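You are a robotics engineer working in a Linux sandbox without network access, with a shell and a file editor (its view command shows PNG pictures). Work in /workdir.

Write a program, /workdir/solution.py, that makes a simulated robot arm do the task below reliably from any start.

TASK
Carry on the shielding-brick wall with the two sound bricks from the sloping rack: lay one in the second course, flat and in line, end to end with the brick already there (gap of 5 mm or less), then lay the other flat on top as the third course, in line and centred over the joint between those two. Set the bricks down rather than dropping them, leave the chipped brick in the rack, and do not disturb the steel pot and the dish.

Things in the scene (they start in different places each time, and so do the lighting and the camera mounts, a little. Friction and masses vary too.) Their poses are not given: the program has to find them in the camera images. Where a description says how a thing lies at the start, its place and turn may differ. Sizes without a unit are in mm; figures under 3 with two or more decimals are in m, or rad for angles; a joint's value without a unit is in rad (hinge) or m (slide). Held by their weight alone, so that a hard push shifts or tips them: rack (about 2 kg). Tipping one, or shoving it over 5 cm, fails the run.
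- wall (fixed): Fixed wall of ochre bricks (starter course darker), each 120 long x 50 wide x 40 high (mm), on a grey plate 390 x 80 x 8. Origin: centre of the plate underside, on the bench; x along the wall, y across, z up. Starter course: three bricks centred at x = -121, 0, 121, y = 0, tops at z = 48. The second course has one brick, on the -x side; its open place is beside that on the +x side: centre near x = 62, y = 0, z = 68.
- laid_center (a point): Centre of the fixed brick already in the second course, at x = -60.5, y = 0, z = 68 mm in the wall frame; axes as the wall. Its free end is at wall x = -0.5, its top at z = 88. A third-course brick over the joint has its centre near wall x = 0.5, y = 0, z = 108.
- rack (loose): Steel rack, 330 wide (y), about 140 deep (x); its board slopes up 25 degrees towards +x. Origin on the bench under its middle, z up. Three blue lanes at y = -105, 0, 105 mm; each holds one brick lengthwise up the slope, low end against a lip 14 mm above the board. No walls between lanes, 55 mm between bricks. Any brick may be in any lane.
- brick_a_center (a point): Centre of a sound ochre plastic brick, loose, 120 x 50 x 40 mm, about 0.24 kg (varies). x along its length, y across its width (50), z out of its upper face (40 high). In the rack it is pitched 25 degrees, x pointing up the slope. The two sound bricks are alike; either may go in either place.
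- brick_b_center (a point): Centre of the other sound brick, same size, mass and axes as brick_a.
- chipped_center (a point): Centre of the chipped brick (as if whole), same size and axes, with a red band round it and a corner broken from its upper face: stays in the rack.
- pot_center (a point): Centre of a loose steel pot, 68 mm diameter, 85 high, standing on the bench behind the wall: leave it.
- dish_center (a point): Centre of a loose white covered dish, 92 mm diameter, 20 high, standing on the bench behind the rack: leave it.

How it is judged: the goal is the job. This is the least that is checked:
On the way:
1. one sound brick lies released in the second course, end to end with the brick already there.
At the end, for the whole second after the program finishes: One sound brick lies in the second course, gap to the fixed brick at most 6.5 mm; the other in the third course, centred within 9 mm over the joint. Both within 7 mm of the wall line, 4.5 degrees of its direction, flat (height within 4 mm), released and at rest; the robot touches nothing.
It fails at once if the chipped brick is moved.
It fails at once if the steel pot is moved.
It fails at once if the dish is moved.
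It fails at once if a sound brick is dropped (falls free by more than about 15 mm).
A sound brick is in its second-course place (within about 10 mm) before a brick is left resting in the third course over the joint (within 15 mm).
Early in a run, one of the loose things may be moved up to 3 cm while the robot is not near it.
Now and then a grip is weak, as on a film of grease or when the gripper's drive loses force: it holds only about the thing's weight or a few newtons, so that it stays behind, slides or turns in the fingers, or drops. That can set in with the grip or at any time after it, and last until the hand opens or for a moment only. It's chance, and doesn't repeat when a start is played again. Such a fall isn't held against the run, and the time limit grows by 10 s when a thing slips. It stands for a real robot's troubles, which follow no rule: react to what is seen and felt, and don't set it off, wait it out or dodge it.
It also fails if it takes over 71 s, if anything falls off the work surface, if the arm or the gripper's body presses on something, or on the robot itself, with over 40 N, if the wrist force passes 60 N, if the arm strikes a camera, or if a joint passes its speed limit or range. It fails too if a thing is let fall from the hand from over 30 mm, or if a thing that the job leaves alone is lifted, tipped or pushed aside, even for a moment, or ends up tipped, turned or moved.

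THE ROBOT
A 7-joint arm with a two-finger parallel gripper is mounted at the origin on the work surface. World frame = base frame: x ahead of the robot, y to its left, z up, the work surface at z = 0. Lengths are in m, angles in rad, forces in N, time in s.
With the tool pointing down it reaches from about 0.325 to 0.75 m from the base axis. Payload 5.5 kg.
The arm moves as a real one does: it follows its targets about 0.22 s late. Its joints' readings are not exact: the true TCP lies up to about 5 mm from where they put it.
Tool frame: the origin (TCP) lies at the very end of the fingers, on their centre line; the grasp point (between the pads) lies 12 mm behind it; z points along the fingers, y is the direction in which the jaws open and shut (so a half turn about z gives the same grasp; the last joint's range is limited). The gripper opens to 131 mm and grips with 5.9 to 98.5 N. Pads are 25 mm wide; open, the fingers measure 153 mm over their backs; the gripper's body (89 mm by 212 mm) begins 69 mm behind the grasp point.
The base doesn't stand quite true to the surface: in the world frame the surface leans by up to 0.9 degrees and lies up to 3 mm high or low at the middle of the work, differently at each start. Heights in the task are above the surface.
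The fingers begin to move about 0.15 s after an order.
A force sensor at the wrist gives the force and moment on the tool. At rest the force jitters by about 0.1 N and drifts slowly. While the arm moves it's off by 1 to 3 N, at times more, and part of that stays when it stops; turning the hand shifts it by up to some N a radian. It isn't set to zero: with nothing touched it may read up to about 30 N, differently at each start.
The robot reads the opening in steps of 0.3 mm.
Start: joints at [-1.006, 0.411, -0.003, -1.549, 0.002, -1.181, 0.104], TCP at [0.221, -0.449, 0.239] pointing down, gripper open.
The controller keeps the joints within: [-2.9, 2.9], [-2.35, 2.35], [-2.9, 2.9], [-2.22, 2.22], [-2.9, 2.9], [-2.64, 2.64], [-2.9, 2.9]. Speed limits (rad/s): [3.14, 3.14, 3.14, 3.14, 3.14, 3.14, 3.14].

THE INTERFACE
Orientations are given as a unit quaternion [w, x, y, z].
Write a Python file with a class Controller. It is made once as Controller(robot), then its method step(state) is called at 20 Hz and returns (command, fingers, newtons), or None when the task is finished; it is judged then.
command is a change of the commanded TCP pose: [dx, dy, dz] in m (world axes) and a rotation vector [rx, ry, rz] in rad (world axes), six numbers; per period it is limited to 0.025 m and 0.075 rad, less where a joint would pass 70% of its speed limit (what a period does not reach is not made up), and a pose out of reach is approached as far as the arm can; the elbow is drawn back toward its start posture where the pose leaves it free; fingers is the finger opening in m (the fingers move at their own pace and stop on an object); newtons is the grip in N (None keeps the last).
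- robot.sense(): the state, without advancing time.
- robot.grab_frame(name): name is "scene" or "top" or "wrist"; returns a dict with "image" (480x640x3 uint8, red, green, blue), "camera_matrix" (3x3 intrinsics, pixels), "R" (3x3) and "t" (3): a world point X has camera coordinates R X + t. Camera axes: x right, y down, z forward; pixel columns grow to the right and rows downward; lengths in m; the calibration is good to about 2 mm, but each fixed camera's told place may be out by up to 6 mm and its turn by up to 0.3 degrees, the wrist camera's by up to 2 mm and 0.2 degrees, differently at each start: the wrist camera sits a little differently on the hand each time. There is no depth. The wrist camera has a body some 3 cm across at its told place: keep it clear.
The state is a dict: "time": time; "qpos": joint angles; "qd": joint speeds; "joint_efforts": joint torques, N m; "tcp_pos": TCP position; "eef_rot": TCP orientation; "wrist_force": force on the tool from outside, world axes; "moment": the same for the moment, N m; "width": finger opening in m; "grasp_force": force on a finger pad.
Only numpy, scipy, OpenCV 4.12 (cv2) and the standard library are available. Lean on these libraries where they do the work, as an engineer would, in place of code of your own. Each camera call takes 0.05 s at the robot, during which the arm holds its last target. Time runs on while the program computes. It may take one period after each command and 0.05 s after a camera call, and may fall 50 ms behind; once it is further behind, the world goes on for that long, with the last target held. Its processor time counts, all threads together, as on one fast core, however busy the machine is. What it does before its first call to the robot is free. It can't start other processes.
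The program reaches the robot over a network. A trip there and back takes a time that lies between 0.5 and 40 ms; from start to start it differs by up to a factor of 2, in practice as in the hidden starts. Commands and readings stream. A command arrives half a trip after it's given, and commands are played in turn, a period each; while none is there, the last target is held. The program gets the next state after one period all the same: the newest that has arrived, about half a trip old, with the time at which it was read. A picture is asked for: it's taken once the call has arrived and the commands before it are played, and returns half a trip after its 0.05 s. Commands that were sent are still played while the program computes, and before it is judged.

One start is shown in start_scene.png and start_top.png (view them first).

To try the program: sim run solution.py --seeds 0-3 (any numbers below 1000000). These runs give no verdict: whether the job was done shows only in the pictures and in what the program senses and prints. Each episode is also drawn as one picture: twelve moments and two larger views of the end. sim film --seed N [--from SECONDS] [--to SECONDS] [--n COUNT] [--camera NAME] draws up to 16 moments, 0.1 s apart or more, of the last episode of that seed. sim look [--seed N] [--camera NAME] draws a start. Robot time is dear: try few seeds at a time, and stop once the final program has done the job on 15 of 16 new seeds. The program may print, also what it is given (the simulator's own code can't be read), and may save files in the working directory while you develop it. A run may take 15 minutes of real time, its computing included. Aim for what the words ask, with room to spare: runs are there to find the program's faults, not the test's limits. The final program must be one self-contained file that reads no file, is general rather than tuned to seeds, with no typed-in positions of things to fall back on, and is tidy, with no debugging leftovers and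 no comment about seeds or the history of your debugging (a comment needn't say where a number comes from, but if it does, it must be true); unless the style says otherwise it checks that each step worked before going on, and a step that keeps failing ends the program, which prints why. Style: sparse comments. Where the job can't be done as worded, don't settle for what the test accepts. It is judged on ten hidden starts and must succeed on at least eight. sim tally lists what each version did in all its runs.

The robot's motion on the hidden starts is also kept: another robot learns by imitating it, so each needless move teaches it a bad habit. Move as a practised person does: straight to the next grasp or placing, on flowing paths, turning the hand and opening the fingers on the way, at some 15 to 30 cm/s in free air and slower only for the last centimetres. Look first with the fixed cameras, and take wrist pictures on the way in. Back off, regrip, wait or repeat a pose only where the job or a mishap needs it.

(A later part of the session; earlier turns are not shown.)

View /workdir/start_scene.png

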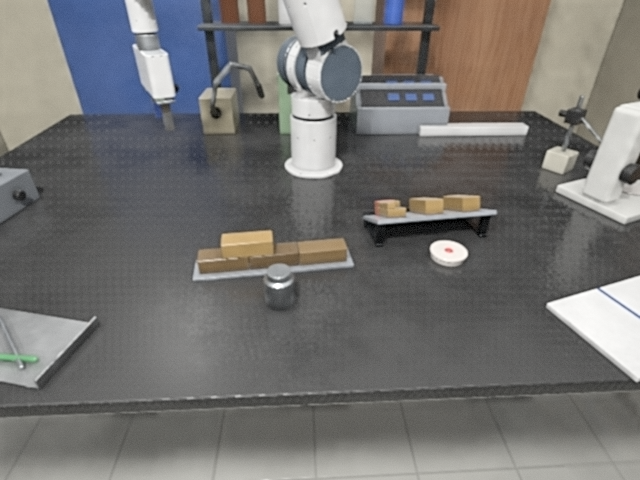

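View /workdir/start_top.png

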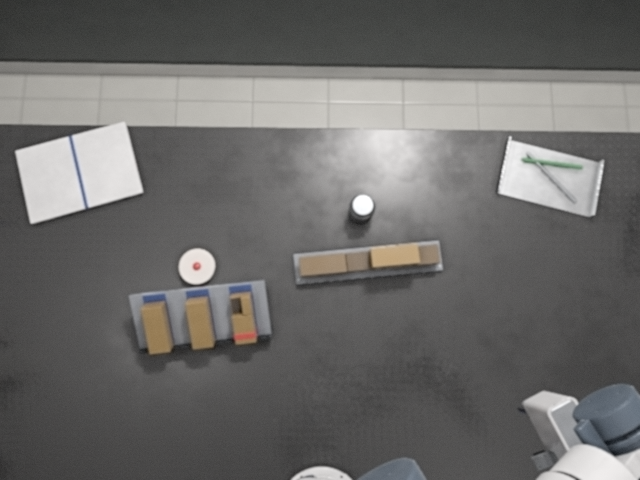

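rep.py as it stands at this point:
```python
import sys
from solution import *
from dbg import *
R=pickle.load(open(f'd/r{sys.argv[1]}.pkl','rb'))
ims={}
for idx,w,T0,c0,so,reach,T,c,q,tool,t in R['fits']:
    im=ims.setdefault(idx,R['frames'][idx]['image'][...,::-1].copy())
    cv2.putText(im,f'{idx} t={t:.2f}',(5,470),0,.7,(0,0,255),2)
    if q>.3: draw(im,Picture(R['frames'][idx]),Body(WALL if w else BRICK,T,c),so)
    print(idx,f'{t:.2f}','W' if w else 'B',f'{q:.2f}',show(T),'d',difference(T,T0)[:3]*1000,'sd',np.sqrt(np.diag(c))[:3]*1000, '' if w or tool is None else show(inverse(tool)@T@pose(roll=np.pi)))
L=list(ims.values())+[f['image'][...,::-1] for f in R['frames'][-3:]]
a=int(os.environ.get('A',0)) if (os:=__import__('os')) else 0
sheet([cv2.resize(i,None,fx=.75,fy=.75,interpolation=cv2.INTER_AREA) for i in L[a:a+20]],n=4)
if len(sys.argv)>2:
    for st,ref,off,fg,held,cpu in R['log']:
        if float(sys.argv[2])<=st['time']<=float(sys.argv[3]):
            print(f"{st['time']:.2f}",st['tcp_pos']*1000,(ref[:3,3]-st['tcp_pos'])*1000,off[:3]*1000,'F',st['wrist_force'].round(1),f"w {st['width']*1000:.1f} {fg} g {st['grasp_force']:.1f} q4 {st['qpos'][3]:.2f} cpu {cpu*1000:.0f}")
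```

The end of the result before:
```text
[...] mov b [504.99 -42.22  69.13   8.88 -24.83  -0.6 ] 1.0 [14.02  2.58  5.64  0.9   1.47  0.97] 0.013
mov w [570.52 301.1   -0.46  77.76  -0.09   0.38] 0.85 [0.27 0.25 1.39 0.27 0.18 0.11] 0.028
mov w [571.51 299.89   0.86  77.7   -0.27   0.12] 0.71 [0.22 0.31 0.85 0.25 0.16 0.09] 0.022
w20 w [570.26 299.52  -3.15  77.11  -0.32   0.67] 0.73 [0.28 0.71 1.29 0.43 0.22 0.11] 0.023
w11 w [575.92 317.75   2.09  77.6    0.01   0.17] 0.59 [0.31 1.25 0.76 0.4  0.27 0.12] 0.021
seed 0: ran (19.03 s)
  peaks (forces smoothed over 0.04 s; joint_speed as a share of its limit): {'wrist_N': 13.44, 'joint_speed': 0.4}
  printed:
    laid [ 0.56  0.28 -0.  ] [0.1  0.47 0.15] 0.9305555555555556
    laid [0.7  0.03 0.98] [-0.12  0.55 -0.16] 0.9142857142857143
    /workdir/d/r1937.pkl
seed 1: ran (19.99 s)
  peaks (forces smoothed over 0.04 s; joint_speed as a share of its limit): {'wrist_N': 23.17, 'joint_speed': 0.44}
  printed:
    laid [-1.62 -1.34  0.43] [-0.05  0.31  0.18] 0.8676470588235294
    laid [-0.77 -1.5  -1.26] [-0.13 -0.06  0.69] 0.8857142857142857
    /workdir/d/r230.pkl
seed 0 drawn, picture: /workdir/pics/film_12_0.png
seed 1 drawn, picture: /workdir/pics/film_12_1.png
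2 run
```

```bash
cd /workdir; python3 rep.py 230 2.5 11
```

View /workdir/T.png

View /workdir/pics/film_12_1.png

```text
1 0.00 W 0.87 [ 575.73 -219.6    -0.2   101.53   -0.01    0.1 ] d [-0.73 -4.72 -0.2 ] sd [0.34 0.55 0.97] 
1 0.00 B 0.80 [513.39 153.06  68.98  15.65 -24.99   0.03] d [ 5.35  1.45 -0.02] sd [1.09 0.7  1.  ] 
1 0.00 B 0.64 [485.11 252.86  69.05  15.14 -24.99   0.02] d [ 6.56 -1.16  0.05] sd [1.   0.67 1.  ] 
1 0.00 B 0.68 [455.94 353.87  69.01  14.51 -24.99   0.02] d [4.52 0.85 0.01] sd [0.83 0.72 1.  ] 
2 2.86 B 0.94 [515.57 148.03  70.05  15.45 -23.52   0.31] d [ 2.17 -5.03  1.07] sd [0.17 0.24 0.74] [  9.19 -29.24  91.54  -4.83  11.93   0.42]
3 3.46 B 0.97 [515.18 147.23  69.01  15.59 -23.16   0.08] d [-0.39 -0.8  -1.04] sd [0.25 0.21 1.18] [-18.78   5.87  60.29   0.58  11.78  -0.39]
4 5.06 B 0.92 [516.35 149.09 126.03  16.42 -22.89  -0.19] d [-0.02  2.44  1.31] sd [0.2  0.21 0.6 ] [  2.38  -2.34 -12.34   0.01  12.91  -0.04]
5 6.56 B 0.94 [ 554.38 -120.71  163.31   92.3    -2.46   -1.08] d [-0.12  0.07  0.19] sd [0.2  0.16 0.47] [  2.42  -2.45 -12.54   0.03  12.91  -0.03]
5 6.56 W 0.86 [ 576.48 -227.1    -1.56  101.21    0.01    0.49] d [ 0.75 -7.49 -1.36] sd [0.5  0.22 1.58] 
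6 7.17 B 1.00 [ 564.33 -159.89  145.62  102.55    0.1     0.63] d [-0.08  0.09  0.17] sd [0.19 0.14 0.43] [  2.48  -2.51 -12.73   0.02  12.87   0.02]
6 7.17 W 1.00 [ 576.83 -227.03   -1.69  101.13   -0.      0.46] d [ 0.34  0.07 -0.13] sd [0.67 3.08 1.35] 
7 7.77 B 1.00 [ 564.56 -164.03   81.14  102.2     0.16    1.09] d [-0.02  0.05  0.03] sd [0.17 0.13 0.41] [  2.53  -2.52 -12.77   0.03  12.85   0.03]
7 7.77 W 1.00 [ 576.95 -227.     -1.51  101.08   -0.01    0.47] d [0.12 0.02 0.18] sd [0.82 3.87 1.21] 
8 9.17 B 0.87 [ 567.32 -167.84   67.02  101.26    0.34    0.43] d [ 1.02 -0.39 -0.32] sd [0.21 0.21 0.72] [ 3.1   0.62 -4.05  0.01 12.32 -0.48]
8 9.17 W 1.00 [ 576.94 -227.01   -1.37  101.08    0.03    0.49] d [-0.   -0.    0.15] sd [0.83 4.15 1.15] 
9 11.07 B 1.00 [486.23 248.15  68.32  15.44 -23.76  -0.18] d [ 1.12 -4.71 -0.73] sd [0.32 0.26 1.28] [ -8.13 -45.54  84.57  10.44  13.25   0.35]
10 11.68 B 1.00 [486.53 247.4   67.86  15.46 -23.35  -0.17] d [ 0.3  -0.75 -0.46] sd [0.3  0.23 1.39] [-15.8    6.33  63.78  -1.09  11.38   0.42]
11 13.28 B 0.98 [484.77 249.98 126.7   16.04 -22.74  -0.19] d [-0.48  2.2   2.04] sd [0.21 0.21 0.58] [  3.17  -2.25 -14.74  -0.07  12.73   0.  ]
12 15.07 B 0.89 [ 566.72 -175.26  163.75   91.87   -1.91   -0.93] d [-0.06  0.07  0.11] sd [0.2  0.17 0.47] [  3.22  -2.3  -14.86  -0.02  12.51   0.01]
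12 15.07 W 0.98 [ 576.78 -227.04   -1.52  101.09    0.03    0.5 ] d [-0.16 -0.03 -0.15] sd [0.98 4.82 1.24] 
13 15.68 B 0.61 [ 578.91 -228.1   150.03  102.21    0.9     1.11] d [-0.53  1.96 -1.27] sd [0.2  0.2  0.61] [  5.48  -2.38 -14.06   0.01  11.78   0.04]
13 15.68 B 0.98 [ 579.04 -228.57  147.04  102.2     1.18    1.07] d [-0.41  1.49 -4.27] sd [0.19 0.15 0.55] [  5.67  -2.3  -11.03   0.03  11.5    0.01]
13 15.68 W 0.84 [ 577.68 -226.86   -1.41  101.17    0.04    0.5 ] d [0.9  0.18 0.1 ] sd [1.23 6.18 1.41] 
14 16.28 B 0.98 [ 577.48 -226.09  116.84  101.82    0.07    1.22] d [-0.17  0.03  0.32] sd [0.19 0.14 0.52] [  5.67  -2.47 -11.36   0.08  11.53   0.13]
14 16.28 W 0.84 [ 577.54 -226.88   -1.34  101.12    0.05    0.5 ] d [-0.14 -0.02  0.07] sd [1.27 6.41 1.56] 
15 17.93 B 0.89 [ 580.22 -227.28  105.74  101.78    0.03    0.4 ] d [ 0.68 -0.07 -0.19] sd [0.26 0.2  0.81] [ 5.27  1.73 -4.23 -0.51 11.3  -0.64]
15 17.93 W 0.61 [ 577.61 -226.87   -0.98  101.09    0.09    0.52] d [0.07 0.02 0.36] sd [1.28 6.51 1.59] 
2.51 [452.9   28.47 169.91] [ 30.85  62.52 -11.32] [-2.01 -9.9   6.3 ] F [  2.6 -14.9  -6.6] w 84.1 0.084 g 0.0 q4 -2.08 cpu 0
2.56 [459.11  40.98 168.08] [ 30.52  61.92 -11.13] [ -2.12 -10.12   6.4 ] F [  2.9 -15.   -8. ] w 84.1 0.084 g 0.0 q4 -2.07 cpu 0
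2.61 [465.34  53.5  166.25] [ 29.75  60.46 -10.83] [ -2.17 -10.23   6.49] F [  2.7 -15.6  -6. ] w 84.1 0.084 g 0.0 q4 -2.06 cpu 0
2.66 [471.58  66.01 164.43] [ 28.4   57.83 -10.39] [ -2.24 -10.37   6.58] F [  3.1 -15.8  -5.9] w 84.1 0.084 g 0.0 q4 -2.05 cpu 0
2.71 [477.73  78.45 162.62] [26.45 53.91 -9.75] [ -2.31 -10.53   6.66] F [  3.2 -16.7  -6.6] w 84.1 0.084 g 0.0 q4 -2.04 cpu 0
2.76 [483.66  90.57 160.83] [23.98 48.79 -8.93] [ -2.39 -10.69   6.75] F [  2.4 -15.9  -5.6] w 84.1 0.084 g 0.0 q4 -2.03 cpu 0
2.81 [489.24 102.15 159.09] [21.1  42.67 -7.94] [ -2.46 -10.83   6.83] F [  2.9 -15.6  -6.1] w 84.1 0.084 g 0.0 q4 -2.01 cpu 0
2.86 [494.36 112.92 157.43] [17.94 35.83 -6.9 ] [ -2.48 -10.87   6.89] F [  3.7 -14.9  -7.7] w 84.1 0.084 g 0.0 q4 -2.00 cpu 18
2.96 [502.93 131.14 154.56] [10.7  20.05 -4.78] [ -2.52 -10.89   6.94] F [  2.  -15.3  -7. ] w 84.1 0.084 g 0.0 q4 -1.97 cpu 0
3.01 [506.46 137.97 153.39] [ 7.98 14.32 -4.83] [ -2.51 -10.84   6.98] F [  2.4 -14.7  -7.1] w 84.1 0.084 g 0.0 q4 -1.96 cpu 0
3.06 [509.35 143.34 152.27] [ 5.57  8.98 -5.64] [ -2.48 -10.74   7.01] F [  2.8 -16.   -7.3] w 84.1 0.084 g 0.0 q4 -1.96 cpu 0
3.11 [511.73 148.46 151.15] [ 3.5   3.23 -7.37] [ -2.38 -10.49   7.01] F [  3.3 -16.1  -7.3] w 84.1 0.084 g 0.0 q4 -1.95 cpu 1
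3.16 [513.62 153.39 149.94] [  1.92  -2.52 -10.08] [ -2.26 -10.09   7.02] F [  3.5 -15.8  -7. ] w 84.1 0.084 g 0.0 q4 -1.94 cpu 1
3.21 [515.12 157.35 148.5 ] [  0.74  -7.31 -13.66] [-2.09 -9.45  7.06] F [  3.6 -14.6  -7.7] w 84.1 0.084 g 0.0 q4 -1.93 cpu 1
3.26 [516.42 158.75 146.73] [ -0.29  -9.41 -17.96] [-1.9  -8.83  7.14] F [  3.1 -14.3  -7.1] w 84.1 0.084 g 0.0 q4 -1.93 cpu 0
3.31 [517.65 157.9  144.39] [ -1.32  -9.09 -22.61] [-1.72 -8.39  7.26] F [  2.6 -15.   -6.7] w 84.1 0.084 g 0.0 q4 -1.92 cpu 0
3.36 [518.67 156.48 141.2 ] [ -2.21  -7.99 -27.11] [-1.45 -7.97  7.33] F [  2.  -15.5  -6.6] w 84.1 0.084 g 0.0 q4 -1.92 cpu 0
3.41 [519.52 155.2  137.09] [ -3.01  -6.84 -31.1 ] [-1.29 -7.78  7.43] F [  3.5 -16.   -6.1] w 84.1 0.084 g 0.0 q4 -1.91 cpu 0
3.46 [519.86 154.36 131.85] [ -3.35  -6.03 -33.98] [-1.14 -7.62  7.56] F [  2.9 -15.9  -5.9] w 84.1 0.084 g 0.0 q4 -1.91 cpu 15
3.56 [519.86 153.19 119.13] [ -3.37  -4.9  -29.05] [-1.02 -7.48  7.77] F [  2.5 -15.8  -8. ] w 84.1 0.084 g 0.0 q4 -1.91 cpu 0
3.61 [520.26 152.87 113.61] [ -3.81  -4.66 -30.74] [-0.84 -7.31  8.01] F [  2.5 -15.8  -8.2] w 84.1 0.084 g 0.0 q4 -1.91 cpu 0
3.66 [521.68 153.24 108.82] [ -5.29  -5.16 -32.33] [-0.63 -7.13  8.24] F [  2.7 -15.7  -7.2] w 84.1 0.084 g 0.0 q4 -1.91 cpu 0
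3.71 [522.65 153.67 103.23] [ -6.35  -5.75 -32.13] [-0.4  -6.94  8.48] F [  3.8 -15.1  -6.7] w 84.1 0.084 g 0.0 q4 -1.91 cpu 0
3.76 [522.01 153.31  96.37] [ -5.79  -5.56 -29.56] [-0.19 -6.77  8.68] F [  3.1 -15.3  -7.6] w 84.1 0.084 g 0.0 q4 -1.92 cpu 0
3.81 [521.36 152.85  89.34] [ -5.22  -5.23 -25.68] [-0.01 -6.6   8.84] F [  2.7 -15.7  -7.4] w 84.1 0.084 g 0.0 q4 -1.92 cpu 0
3.86 [520.89 152.46  82.68] [ -4.79  -4.93 -21.09] [ 0.18 -6.41  8.9 ] F [  2.7 -15.5  -7.5] w 84.1 0.084 g 0.0 q4 -1.92 cpu 0
3.91 [520.09 152.04  76.44] [ -4.    -4.54 -15.98] [ 0.32 -6.26  8.92] F [  2.1 -15.5  -7.6] w 84.1 0.084 g 0.0 q4 -1.92 cpu 0
3.96 [519.09 151.53  70.96] [ -3.01  -4.04 -10.94] [ 0.43 -6.11  8.88] F [  2.2 -15.5  -8.5] w 84.1 0.084 g 0.0 q4 -1.92 cpu 0
4.01 [518.36 151.07  66.59] [-2.28 -3.58 -6.63] [ 0.53 -5.95  8.77] F [  2.3 -15.2  -8.3] w 84.1 0.084 g 0.0 q4 -1.92 cpu 0
4.06 [517.91 150.7   63.35] [-1.83 -3.21 -3.4 ] [ 0.62 -5.76  8.6 ] F [  3.2 -15.2  -7.6] w 84.1 0.0 g 0.0 q4 -1.92 cpu 0
4.11 [517.4  150.32  61.03] [-1.32 -2.83 -1.07] [ 0.71 -5.56  8.33] F [  3.4 -15.2  -7.7] w 84.1 0.0 g 0.0 q4 -1.92 cpu 0
4.16 [516.7  149.85  59.4 ] [-0.62 -2.36  0.56] [ 0.73 -5.36  7.98] F [  2.9 -15.5  -7.2] w 84.1 0.0 g 0.0 q4 -1.92 cpu 0
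4.21 [516.02 149.35  58.35] [ 0.06 -1.86  1.61] [ 0.68 -5.21  7.59] F [  3.1 -15.8  -7.4] w 84.1 0.0 g 0.0 q4 -1.92 cpu 0
4.26 [515.25 148.82  57.65] [ 0.83 -1.33  2.31] [ 0.54 -5.11  7.17] F [  2.9 -15.9  -7.1] w 78.9 0.0 g 0.0 q4 -1.92 cpu 0
4.31 [514.48 148.27  57.19] [ 1.6  -0.78  2.76] [ 0.3  -5.07  6.77] F [  2.6 -15.8  -7.4] w 69.3 0.0 g 0.0 q4 -1.92 cpu 0
4.36 [514.69 148.12  57.31] [ 1.39 -0.64  2.65] [ 0.13 -5.04  6.44] F [  2.6 -15.5  -7.2] w 58.4 0.0 g 0.0 q4 -1.92 cpu 0
4.41 [515.44 148.13  57.77] [ 0.64 -0.64  2.35] [ 0.09 -4.99  6.2 ] F [  2.4 -15.1  -8.7] w 49.7 0.0 g 45.0 q4 -1.92 cpu 0
4.46 [515.93 148.42  58.06] [ 0.15 -0.93  3.15] [ 0.09 -4.99  6.2 ] F [  2.1 -15.6  -8.9] w 49.7 0.0 g 45.0 q4 -1.92 cpu 0
4.51 [516.59 148.61  58.48] [-0.51 -1.12  5.38] [ 0.09 -4.99  6.2 ] F [  2.7 -15.7  -9.3] w 49.7 0.0 g 45.0 q4 -1.92 cpu 0
4.56 [517.31 148.81  58.98] [-1.23 -1.32  9.51] [ 0.09 -4.99  6.2 ] F [  2.9 -15.6  -9.3] w 49.7 0.0 g 45.0 q4 -1.91 cpu 0
4.61 [517.58 148.85  59.57] [-1.5  -1.36 15.66] [ 0.09 -4.99  6.2 ] F [  3.1 -15.4  -9.1] w 49.7 0.0 g 45.0 q4 -1.91 cpu 0
4.66 [517.08 148.52  60.11] [-1.   -1.03 23.83] [ 0.09 -4.99  6.2 ] F [  3.2 -15.8  -9.1] w 49.7 0.0 g 45.0 q4 -1.91 cpu 0
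4.71 [515.87 147.99  60.45] [ 0.21 -0.51 33.79] [ 0.09 -4.99  6.2 ] F [  3.4 -16.1 -10.1] w 49.7 0.0 g 45.0 q4 -1.90 cpu 0
4.76 [514.33 147.39  62.22] [ 1.76  0.03 43.23] [ 0.09 -4.99  6.2 ] F [  2.5 -16.1 -11.3] w 49.7 0.0 g 45.0 q4 -1.90 cpu 0
4.81 [514.12 147.17  67.28] [ 2.05 -0.24 49.38] [ 0.01 -5.    5.76] F [  2.4 -15.7 -10.5] w 49.7 0.0 g 45.0 q4 -1.90 cpu 0
4.86 [515.02 147.4   74.85] [ 1.33 -1.69 52.09] [-0.02 -5.01  5.34] F [  3.2 -15.2  -9.9] w 49.7 0.0 g 45.0 q4 -1.89 cpu 0
4.91 [515.81 147.58  83.67] [ 0.89 -4.11 51.98] [-0.03 -5.    4.94] F [  2.8 -15.7 -10. ] w 49.7 0.0 g 45.0 q4 -1.88 cpu 0
4.96 [516.14 147.52  93.23] [ 1.1  -7.5  49.15] [-0.03 -4.97  4.56] F [  2.  -16.5  -9.8] w 49.7 0.0 g 45.0 q4 -1.87 cpu 0
5.01 [516.37 147.45 103.34] [  1.6  -12.18  43.64] [-0.03 -4.92  4.22] F [  2.3 -15.5  -8.9] w 49.7 0.0 g 45.0 q4 -1.87 cpu 0
5.06 [516.82 146.76 113.48] [  2.09 -17.59  36.12] [-0.02 -4.83  3.93] F [  1.5 -14.1  -9. ] w 49.7 0.0 g 45.0 q4 -1.86 cpu 10
5.16 [518.47 140.49 131.17] [  1.59 -18.75  19.47] [ 0.01 -4.69  3.77] F [  2.7 -17.1  -7.5] w 49.7 0.0 g 45.0 q4 -1.84 cpu 0
5.21 [518.96 138.11 137.24] [  2.45 -24.99  13.52] [ 0.05 -4.52  3.65] F [  3.2 -15.3  -8.3] w 49.7 0.0 g 45.0 q4 -1.83 cpu 0
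5.26 [518.98 135.57 141.65] [  3.91 -32.09   9.06] [ 0.06 -4.3   3.59] F [  2.3 -13.8  -9.7] w 49.7 0.0 g 45.0 q4 -1.82 cpu 0
5.31 [519.31 131.39 144.99] [  5.2  -38.28   5.66] [ 0.05 -4.07  3.58] F [  2.1 -14.5  -8.6] w 49.7 0.0 g 45.0 q4 -1.81 cpu 0
5.36 [519.92 125.83 147.36] [  6.25 -43.52   3.23] [ 0.02 -3.81  3.6 ] F [  2.6 -15.6  -8.6] w 49.7 0.0 g 45.0 q4 -1.81 cpu 0
5.41 [520.63 119.18 148.84] [  7.23 -47.73   1.69] [-0.02 -3.54  3.63] F [  2.  -15.3  -9.6] w 49.7 0.0 g 45.0 q4 -1.80 cpu 0
5.46 [521.37 111.57 149.71] [  8.17 -50.98   0.76] [-0.08 -3.24  3.66] F [  2.6 -14.6  -9.5] w 49.7 0.0 g 45.0 q4 -1.79 cpu 0
5.51 [522.66 102.62 150.99] [  8.56 -52.89  -0.58] [-0.14 -2.94  3.72] F [  2.2 -14.8  -9.5] w 49.7 0.0 g 45.0 q4 -1.79 cpu 0
5.56 [525.    92.7  153.01] [  7.91 -53.83  -2.65] [-0.17 -2.65  3.83] F [  3.9 -15.2  -8.5] w 49.7 0.0 g 45.0 q4 -1.78 cpu 0
5.61 [527.43  82.36 154.59] [  7.16 -54.35  -4.3 ] [-0.17 -2.37  3.99] F [  2.9 -14.6  -8.8] w 49.7 0.0 g 45.0 q4 -1.77 cpu 1
5.66 [529.28  71.75 155.04] [  6.99 -54.61  -4.8 ] [-0.16 -2.1   4.14] F [  3.3 -15.1  -9.1] w 49.7 0.0 g 45.0 q4 -1.76 cpu 1
5.71 [530.78  60.88 154.95] [  7.18 -54.61  -4.78] [-0.16 -1.85  4.3 ] F [  2.  -15.5 -10.7] w 49.7 0.0 g 45.0 q4 -1.75 cpu 0
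5.76 [532.37  49.93 154.77] [  7.27 -54.52  -4.65] [-0.16 -1.61  4.44] F [  2.1 -14.6  -9.7] w 49.7 0.0 g 45.0 q4 -1.74 cpu 0
5.81 [533.99  38.94 154.53] [  7.32 -54.38  -4.47] [-0.17 -1.38  4.57] F [  1.9 -15.3  -9.7] w 49.7 0.0 g 45.0 q4 -1.73 cpu 1
5.86 [535.64  27.9  154.32] [  7.36 -54.21  -4.32] [-0.17 -1.15  4.7 ] F [  2.7 -15.3  -9.1] w 49.7 0.0 g 45.0 q4 -1.73 cpu 1
5.91 [537.29  16.86 154.1 ] [  7.39 -54.03  -4.16] [-0.17 -0.94  4.81] F [  1.7 -14.1  -9.9] w 49.7 0.0 g 45.0 q4 -1.72 cpu 0
5.96 [538.94   5.81 153.87] [  7.42 -53.84  -3.99] [-0.18 -0.73  4.93] F [  1.5 -15.2 -10.2] w 49.7 0.0 g 45.0 q4 -1.71 cpu 0
6.01 [540.58  -5.24 153.65] [  7.46 -53.65  -3.83] [-0.18 -0.53  5.03] F [  2.1 -15.   -8.9] w 49.7 0.0 g 45.0 q4 -1.70 cpu 0
6.06 [542.23 -16.29 153.43] [  7.5  -53.47  -3.67] [-0.19 -0.34  5.14] F [  2.8 -15.5  -8.5] w 49.7 0.0 g 45.0 q4 -1.69 cpu 0
6.11 [543.87 -27.34 153.21] [  7.54 -53.28  -3.5 ] [-0.2  -0.15  5.23] F [  2.  -13.9  -9.4] w 49.7 0.0 g 45.0 q4 -1.69 cpu 0
6.16 [545.52 -38.38 152.99] [  7.57 -53.1   -3.35] [-0.21  0.03  5.32] F [  2.9 -14.5  -9.9] w 49.7 0.0 g 45.0 q4 -1.68 cpu 0
6.21 [547.18 -49.42 152.78] [  7.59 -52.86  -3.2 ] [-0.22  0.2   5.41] F [  1.9 -14.4  -8.8] w 49.7 0.0 g 45.0 q4 -1.67 cpu 0
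6.26 [548.83 -60.45 152.58] [  7.55 -52.25  -3.05] [-0.23  0.38  5.5 ] F [  2.3 -14.1  -8.7] w 49.7 0.0 g 45.0 q4 -1.67 cpu 0
6.31 [550.48 -71.49 152.38] [  7.4  -50.9   -2.91] [-0.24  0.54  5.57] F [  2.2 -15.1 -10. ] w 49.7 0.0 g 45.0 q4 -1.66 cpu 1
6.36 [552.13 -82.5  152.19] [  7.09 -48.58  -2.77] [-0.25  0.7   5.65] F [  1.8 -14.3  -9.8] w 49.7 0.0 g 45.0 q4 -1.66 cpu 1
6.41 [553.74 -93.4  152.  ] [  6.64 -45.18  -2.62] [-0.26  0.84  5.72] F [  2.5 -14.2  -8.7] w 49.7 0.0 g 45.0 q4 -1.66 cpu 0
6.46 [ 555.28 -104.03  151.82] [  6.07 -40.74  -2.47] [-0.28  0.96  5.79] F [  2.2 -15.2 -10.2] w 49.7 0.0 g 45.0 q4 -1.65 cpu 0
6.51 [ 556.44 -114.22  151.66] [  5.65 -35.39  -2.33] [-0.3   1.04  5.85] F [  2.4 -15.6  -9.6] w 49.7 0.0 g 45.0 q4 -1.65 cpu 0
6.56 [ 557.14 -123.76  151.5 ] [  5.5  -29.38  -2.25] [-0.34  1.09  5.92] F [  1.7 -14.7  -9.3] w 49.7 0.0 g 45.0 q4 -1.65 cpu 22
6.67 [ 558.9  -139.56  150.95] [  4.12 -15.93  -2.1 ] [-0.4   1.11  5.97] F [  1.3 -16.3  -9. ] w 49.7 0.0 g 45.0 q4 -1.64 cpu 0
6.72 [ 560.   -143.93  150.7 ] [  3.27 -12.94  -2.86] [-0.46  1.12  6.04] F [  1.  -16.6  -9.3] w 49.7 0.0 g 45.0 q4 -1.64 cpu 0
6.77 [ 561.17 -147.01  150.51] [  2.26 -10.55  -4.47] [-0.49  1.14  6.1 ] F [  1.5 -15.7  -9.2] w 49.7 0.0 g 45.0 q4 -1.64 cpu 0
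6.82 [ 562.41 -149.38  150.2 ] [ 1.18 -8.53 -6.91] [-0.47  1.2   6.19] F [  1.9 -14.5 -10.3] w 49.7 0.0 g 45.0 q4 -1.64 cpu 0
6.87 [ 563.21 -151.83  149.78] [  0.56  -6.45 -10.24] [-0.42  1.25  6.31] F [  2.2 -14.2  -9.5] w 49.7 0.0 g 45.0 q4 -1.64 cpu 0
6.92 [ 563.87 -154.59  149.07] [  0.13  -4.15 -14.29] [-0.34  1.2   6.49] F [  0.9 -14.3  -9.4] w 49.7 0.0 g 45.0 q4 -1.64 cpu 0
6.97 [ 564.52 -157.62  147.63] [ -0.24  -1.68 -18.56] [-0.25  1.03  6.7 ] F [  1.6 -14.4  -8.4] w 49.7 0.0 g 45.0 q4 -1.64 cpu 0
7.02 [ 564.64 -160.78  145.26] [ -0.04   0.85 -22.69] [-0.18  0.77  6.9 ] F [  1.4 -15.7  -9.1] w 49.7 0.0 g 45.0 q4 -1.64 cpu 0
7.07 [ 565.01 -163.12  142.12] [ -0.06   2.51 -26.67] [-0.12  0.48  7.1 ] F [  1.3 -16.2  -9.1] w 49.7 0.0 g 45.0 q4 -1.64 cpu 0
7.12 [ 566.2  -164.16  138.32] [ -0.89   2.82 -30.31] [-0.02  0.22  7.31] F [  0.7 -14.5  -8.6] w 49.7 0.0 g 45.0 q4 -1.64 cpu 1
7.17 [ 567.81 -164.51  133.74] [ -2.13   2.45 -33.19] [0.12 0.   7.54] F [  1.3 -14.3  -9.2] w 49.7 0.0 g 45.0 q4 -1.64 cpu 21
7.27 [ 568.23 -164.78  121.43] [ -2.19   2.03 -28.  ] [ 0.23 -0.14  7.79] F [  2.  -15.7 -10. ] w 49.7 0.0 g 45.0 q4 -1.64 cpu 0
7.32 [ 567.08 -164.93  115.18] [ -0.66   1.55 -28.29] [ 0.32 -0.32  8.03] F [  0.5 -15.4 -10. ] w 49.7 0.0 g 45.0 q4 -1.65 cpu 0
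7.37 [ 567.18 -165.32  109.87] [ -0.41   1.38 -28.73] [ 0.38 -0.47  8.22] F [  0.8 -15.3  -8.7] w 49.7 0.0 g 45.0 q4 -1.65 cpu 0
7.42 [ 567.86 -165.7   104.29] [ -0.76   1.29 -27.97] [ 0.46 -0.6   8.4 ] F [  1.5 -15.   -9.3] w 49.7 0.0 g 45.0 q4 -1.65 cpu 0
7.47 [ 568.08 -166.11   98.15] [ -0.71   1.34 -25.64] [ 0.54 -0.73  8.55] F [  2.  -15.3  -8.7] w 49.7 0.0 g 45.0 q4 -1.65 cpu 1
7.52 [ 567.95 -166.55   91.78] [ -0.37   1.51 -22.06] [ 0.59 -0.85  8.66] F [  1.3 -15.   -9.2] w 49.7 0.0 g 45.0 q4 -1.65 cpu 0
7.57 [ 567.76 -166.94   85.63] [ -0.05   1.72 -17.74] [ 0.63 -0.98  8.71] F [  1.1 -15.2 -10.1] w 49.7 0.0 g 45.0 q4 -1.65 cpu 0
7.62 [ 567.69 -167.31   80.13] [  0.1    2.   -13.25] [ 0.66 -1.12  8.72] F [  1.  -15.  -10.6] w 49.7 0.0 g 45.0 q4 -1.65 cpu 0
7.67 [ 567.81 -167.75   75.55] [ 0.    2.4  -9.07] [ 0.69 -1.28  8.67] F [  1.5 -15.8 -10.1] w 49.7 0.0 g 45.0 q4 -1.65 cpu 0
7.72 [ 567.96 -168.23   71.94] [-0.14  2.87 -5.51] [ 0.72 -1.49  8.57] F [  1.8 -14.9  -9.6] w 49.7 0.0 g 45.0 q4 -1.65 cpu 0
7.77 [ 567.93 -168.75   69.22] [-0.1   3.31 -2.91] [ 0.74 -1.77  8.4 ] F [  1.7 -15.3  -9.4] w 49.7 0.0 g 45.0 q4 -1.65 cpu 28
7.87 [ 567.34 -168.79   65.78] [ 0.6   2.87 -0.18] [ 0.7  -2.11  8.09] F [  1.4 -15.   -9.8] w 49.7 0.0 g 45.0 q4 -1.65 cpu 1
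7.92 [ 566.92 -168.41   64.73] [ 1.23  1.48 -0.63] [ 0.59 -2.46  7.69] F [  1.1 -15.2  -9.7] w 49.7 0.0 g 45.0 q4 -1.65 cpu 0
7.97 [ 566.7  -168.17   64.11] [ 1.76 -0.15 -2.11] [ 0.45 -2.73  7.34] F [  2.1 -15.1  -9.3] w 49.7 0.0 g 45.0 q4 -1.65 cpu 0
8.02 [ 566.59 -168.04   63.62] [ 2.17 -1.68 -3.71] [ 0.31 -2.9   7.09] F [  1.2 -14.8  -9.2] w 49.7 0.0 g 45.0 q4 -1.65 cpu 0
8.07 [ 567.24 -168.14   63.22] [ 1.74 -2.59 -4.81] [ 0.25 -2.99  6.98] F [  1.2 -14.3  -9.3] w 49.7 0.0 g 45.0 q4 -1.65 cpu 1
8.12 [ 568.17 -168.58   62.64] [ 0.91 -2.62 -5.05] [ 0.26 -3.04  6.96] F [  1.7 -14.7  -8.8] w 49.7 0.0 g 45.0 q4 -1.65 cpu 1
8.17 [ 568.82 -169.3    61.55] [ 0.28 -1.98 -4.57] [ 0.32 -3.07  6.97] F [  2.1 -14.8  -9.3] w 49.7 0.0 g 45.0 q4 -1.65 cpu 0
8.22 [ 569.04 -170.18   60.13] [ 0.06 -1.1  -3.75] [ 0.36 -3.13  6.95] F [  1.8 -14.5 -10.1] w 49.7 0.0 g 45.0 q4 -1.65 cpu 0
8.27 [ 569.06 -171.03   58.72] [ 0.04 -0.26 -2.94] [ 0.4  -3.22  6.88] F [  1.1 -15.   -9.8] w 49.7 0.0 g 45.0 q4 -1.64 cpu 0
8.32 [ 569.12 -171.64   57.53] [-0.02  0.35 -2.35] [ 0.4  -3.22  6.88] F [  1.2 -15.4  -9.7] w 49.7 0.0 g 45.0 q4 -1.64 cpu 1
8.37 [ 569.29 -171.98   56.62] [-0.19  0.69 -2.04] [ 0.4  -3.22  6.88] F [  1.2 -15.3  -9.3] w 49.7 0.0 g 45.0 q4 -1.64 cpu 0
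8.42 [ 569.5  -172.1    55.92] [-0.4   0.81 -1.93] [ 0.4  -3.22  6.88] F [  1.5 -15.   -9.3] w 49.7 0.0 g 45.0 q4 -1.64 cpu 0
8.47 [ 569.7  -172.17   55.42] [-0.6   0.89 -1.26] [ 0.4  -3.22  6.88] F [  0.6 -13.9  -5.1] w 49.7 0.084 g 45.0 q4 -1.64 cpu 0
8.52 [ 570.1  -172.4    55.35] [-1.    1.12 -0.37] [ 0.4  -3.22  6.88] F [  0.3 -13.8  -3.1] w 49.7 0.084 g 45.0 q4 -1.64 cpu 0
8.57 [ 570.45 -172.6    55.16] [-1.35  1.31  0.63] [ 0.4  -3.22  6.88] F [ -0.1 -12.9   1.1] w 49.7 0.084 g 45.0 q4 -1.63 cpu 0
8.62 [ 570.64 -172.72   55.11] [-1.54  1.43  0.87] [ 0.4  -3.22  6.88] F [ -0.2 -12.6   2.2] w 49.7 0.084 g 45.0 q4 -1.63 cpu 1
8.67 [ 570.56 -172.32   54.32] [-1.46  1.03  1.66] [ 0.4  -3.22  6.88] F [  1.7 -14.9  -7.8] w 54.9 0.084 g 0.0 q4 -1.63 cpu 1
8.72 [ 570.   -172.03   53.88] [-0.9   0.74  2.21] [ 0.4  -3.22  6.88] F [  0.9 -14.9  -8. ] w 64.4 0.084 g 0.0 q4 -1.63 cpu 0
8.77 [ 570.34 -172.     54.23] [-1.24  0.71  2.58] [ 0.4  -3.22  6.88] F [  1.9 -14.9  -7.3] w 75.1 0.084 g 0.0 q4 -1.63 cpu 0
8.82 [ 570.53 -172.05   54.51] [-1.43  0.77  4.1 ] [ 0.4  -3.22  6.88] F [  1.5 -15.   -7.3] w 80.8 0.084 g 0.0 q4 -1.63 cpu 1
8.87 [ 570.65 -172.1    54.75] [-1.55  0.81  7.03] [ 0.4  -3.22  6.88] F [  1.3 -14.9  -7.2] w 83.0 0.084 g 0.0 q4 -1.63 cpu 0
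8.92 [ 570.81 -172.06   55.06] [-1.72  0.77 11.44] [ 0.4  -3.22  6.88] F [  1.  -14.8  -7.6] w 83.5 0.084 g 0.0 q4 -1.63 cpu 0
8.97 [ 571.1  -171.96   55.56] [-2.    0.67 17.21] [ 0.4  -3.22  6.88] F [  1.7 -14.9  -7.6] w 83.8 0.084 g 0.0 q4 -1.63 cpu 0
9.02 [ 570.46 -171.93   56.11] [-1.36  0.64 24.31] [ 0.4  -3.22  6.88] F [  1.8 -15.2  -7.9] w 84.1 0.084 g 0.0 q4 -1.62 cpu 0
9.07 [ 568.95 -171.85   56.61] [ 0.15  0.56 32.54] [ 0.4  -3.22  6.88] F [  1.9 -15.   -8.3] w 84.1 0.084 g 0.0 q4 -1.62 cpu 0
9.12 [ 567.46 -171.7    58.65] [ 1.64  0.41 39.83] [ 0.4  -3.22  6.88] F [  0.8 -15.1  -9.1] w 84.1 0.084 g 0.0 q4 -1.62 cpu 0
9.17 [ 567.43 -171.81   63.76] [ 1.66  0.61 44.06] [ 0.4  -3.22  6.88] F [  1.2 -14.9  -8.8] w 84.1 0.084 g 0.0 q4 -1.62 cpu 28
9.27 [ 569.35 -172.76   79.37] [-0.38  2.18 37.19] [ 0.41 -3.27  6.45] F [  1.4 -14.6  -7.6] w 84.1 0.084 g 0.0 q4 -1.60 cpu 0
9.32 [ 570.4  -173.19   87.03] [-1.74  4.16 37.21] [ 0.47 -3.36  6.02] F [  2.3 -14.9  -7.1] w 84.1 0.084 g 0.0 q4 -1.60 cpu 0
9.37 [ 570.04 -173.31   93.66] [-1.93  7.11 36.9 ] [ 0.5  -3.45  5.69] F [  1.7 -15.4  -7.8] w 84.1 0.084 g 0.0 q4 -1.59 cpu 0
9.42 [ 569.25 -173.57  100.73] [-1.99 11.72 34.65] [ 0.51 -3.57  5.39] F [  1.2 -14.6  -8.3] w 84.1 0.084 g 0.0 q4 -1.59 cpu 1
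9.47 [ 568.88 -173.78  108.35] [-2.8  17.95 30.34] [ 0.52 -3.74  5.15] F [  1.4 -14.7  -7.8] w 84.1 0.084 g 0.0 q4 -1.58 cpu 0
9.52 [ 568.56 -173.36  115.86] [-3.98 25.25 24.79] [ 0.53 -3.98  4.96] F [  1.3 -15.5  -7.1] w 84.1 0.084 g 0.0 q4 -1.58 cpu 0
9.57 [ 568.29 -171.29  122.72] [-5.55 32.57 18.85] [ 0.55 -4.26  4.83] F [  1.8 -15.7  -6.5] w 84.1 0.084 g 0.0 q4 -1.57 cpu 0
9.62 [ 568.08 -167.08  128.43] [-7.46 39.26 13.48] [ 0.6  -4.56  4.76] F [  1.2 -15.9  -6.4] w 84.1 0.084 g 0.0 q4 -1.57 cpu 0
9.67 [ 567.74 -160.67  132.74] [-9.49 45.04  9.43] [ 0.69 -4.82  4.73] F [  2.2 -16.3  -6.9] w 84.1 0.084 g 0.0 q4 -1.56 cpu 0
9.72 [ 567.15 -152.41  135.76] [-11.47  49.9    6.68] [ 0.79 -5.05  4.72] F [  2.1 -15.4  -6.7] w 84.1 0.084 g 0.0 q4 -1.56 cpu 0
9.77 [ 565.91 -143.66  138.13] [-12.89  54.8    4.6 ] [ 0.91 -5.28  4.73] F [  1.4 -15.1  -6.7] w 84.1 0.084 g 0.0 q4 -1.56 cpu 0
9.82 [ 565.07 -134.59  140.5 ] [-14.73  59.46   2.53] [ 1.06 -5.53  4.78] F [  2.7 -15.8  -6.5] w 84.1 0.084 g 0.0 q4 -1.56 cpu 0
9.87 [ 564.61 -124.22  142.72] [-16.95  62.83   0.6 ] [ 1.27 -5.81  4.86] F [  2.9 -15.8  -6.6] w 84.1 0.084 g 0.0 q4 -1.56 cpu 1
9.92 [ 563.17 -112.37  144.11] [-18.19  64.72  -0.49] [ 1.49 -6.09  4.95] F [  2.1 -15.2  -7.1] w 84.1 0.084 g 0.0 q4 -1.57 cpu 0
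9.97 [560.63 -99.59 144.67] [-18.34  65.68  -0.76] [ 1.71 -6.36  5.04] F [  1.5 -15.   -8.3] w 84.1 0.084 g 0.0 q4 -1.57 cpu 0
10.02 [557.78 -86.32 145.08] [-18.16  66.15  -0.88] [ 1.92 -6.61  5.12] F [  2.1 -14.4  -7.8] w 84.1 0.084 g 0.0 q4 -1.58 cpu 0
10.07 [554.54 -72.81 145.5 ] [-17.6   66.38  -1.01] [ 2.1  -6.85  5.2 ] F [  3.1 -15.1  -7.3] w 84.1 0.084 g 0.0 q4 -1.58 cpu 0
10.12 [550.96 -59.18 145.84] [-16.7   66.48  -1.05] [ 2.25 -7.08  5.28] F [  2.2 -15.5  -6.5] w 84.1 0.084 g 0.0 q4 -1.59 cpu 1
10.17 [548.02 -45.36 146.14] [-16.44  66.4   -1.06] [ 2.39 -7.3   5.35] F [  1.8 -14.5  -6.2] w 84.1 0.084 g 0.0 q4 -1.60 cpu 0
10.22 [545.37 -31.39 146.47] [-16.48  66.17  -1.1 ] [ 2.54 -7.5   5.42] F [  2.7 -16.   -6.1] w 84.1 0.084 g 0.0 q4 -1.60 cpu 0
10.27 [542.58 -17.38 146.77] [-16.36  65.9   -1.1 ] [ 2.68 -7.7   5.5 ] F [  3.2 -15.9  -6.1] w 84.1 0.084 g 0.0 q4 -1.61 cpu 0
10.32 [539.73  -3.37 147.04] [-16.19  65.63  -1.08] [ 2.81 -7.88  5.57] F [  3.3 -16.2  -7.1] w 84.1 0.084 g 0.0 q4 -1.62 cpu 0
10.37 [536.89  10.64 147.3 ] [-16.03  65.36  -1.05] [ 2.94 -8.05  5.63] F [  2.6 -15.5  -6.5] w 84.1 0.084 g 0.0 q4 -1.63 cpu 0
10.42 [534.05  24.65 147.57] [-15.88  65.08  -1.02] [ 3.06 -8.21  5.7 ] F [  1.9 -15.1  -7.7] w 84.1 0.084 g 0.0 q4 -1.63 cpu 0
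10.47 [531.22  38.66 147.83] [-15.72  64.81  -0.99] [ 3.18 -8.37  5.77] F [  2.6 -15.4  -7.2] w 84.1 0.084 g 0.0 q4 -1.64 cpu 0
10.52 [528.37  52.66 148.09] [-15.56  64.55  -0.96] [ 3.29 -8.51  5.83] F [  2.9 -16.6  -7.8] w 84.1 0.084 g 0.0 q4 -1.65 cpu 0
10.57 [525.53  66.65 148.35] [-15.39  64.29  -0.92] [ 3.4  -8.65  5.9 ] F [  2.5 -15.   -8.2] w 84.1 0.084 g 0.0 q4 -1.65 cpu 0
10.62 [522.68  80.64 148.6 ] [-15.23  64.05  -0.89] [ 3.5  -8.78  5.96] F [  3.3 -15.4  -7.8] w 84.1 0.084 g 0.0 q4 -1.66 cpu 0
10.67 [519.84  94.61 148.86] [-15.06  63.81  -0.85] [ 3.6  -8.91  6.02] F [  1.9 -15.2  -7.1] w 84.1 0.084 g 0.0 q4 -1.67 cpu 0
10.72 [516.98 108.58 149.1 ] [-14.88  63.58  -0.8 ] [ 3.7  -9.02  6.08] F [  2.1 -15.8  -6.6] w 84.1 0.084 g 0.0 q4 -1.67 cpu 1
10.77 [514.13 122.53 149.35] [-14.69  63.24  -0.76] [ 3.78 -9.13  6.14] F [  1.6 -14.6  -7.6] w 84.1 0.084 g 0.0 q4 -1.68 cpu 0
10.82 [511.27 136.48 149.6 ] [-14.37  62.35  -0.73] [ 3.87 -9.24  6.19] F [  1.5 -14.2  -7.2] w 84.1 0.084 g 0.0 q4 -1.68 cpu 0
10.87 [508.39 150.44 149.86] [-13.85  60.46  -0.74] [ 3.95 -9.34  6.25] F [  1.3 -15.3  -7.1] w 84.1 0.084 g 0.0 q4 -1.69 cpu 0
10.92 [505.57 164.45 150.57] [-13.12  57.2   -1.21] [ 4.02 -9.42  6.32] F [  3.1 -14.8  -6.7] w 84.1 0.084 g 0.0 q4 -1.69 cpu 0
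10.97 [503.07 178.49 151.93] [-12.42  52.39  -2.38] [ 4.09 -9.47  6.43] F [  2.7 -14.9  -5.7] w 84.1 0.084 g 0.0 q4 -1.69 cpu 1
```

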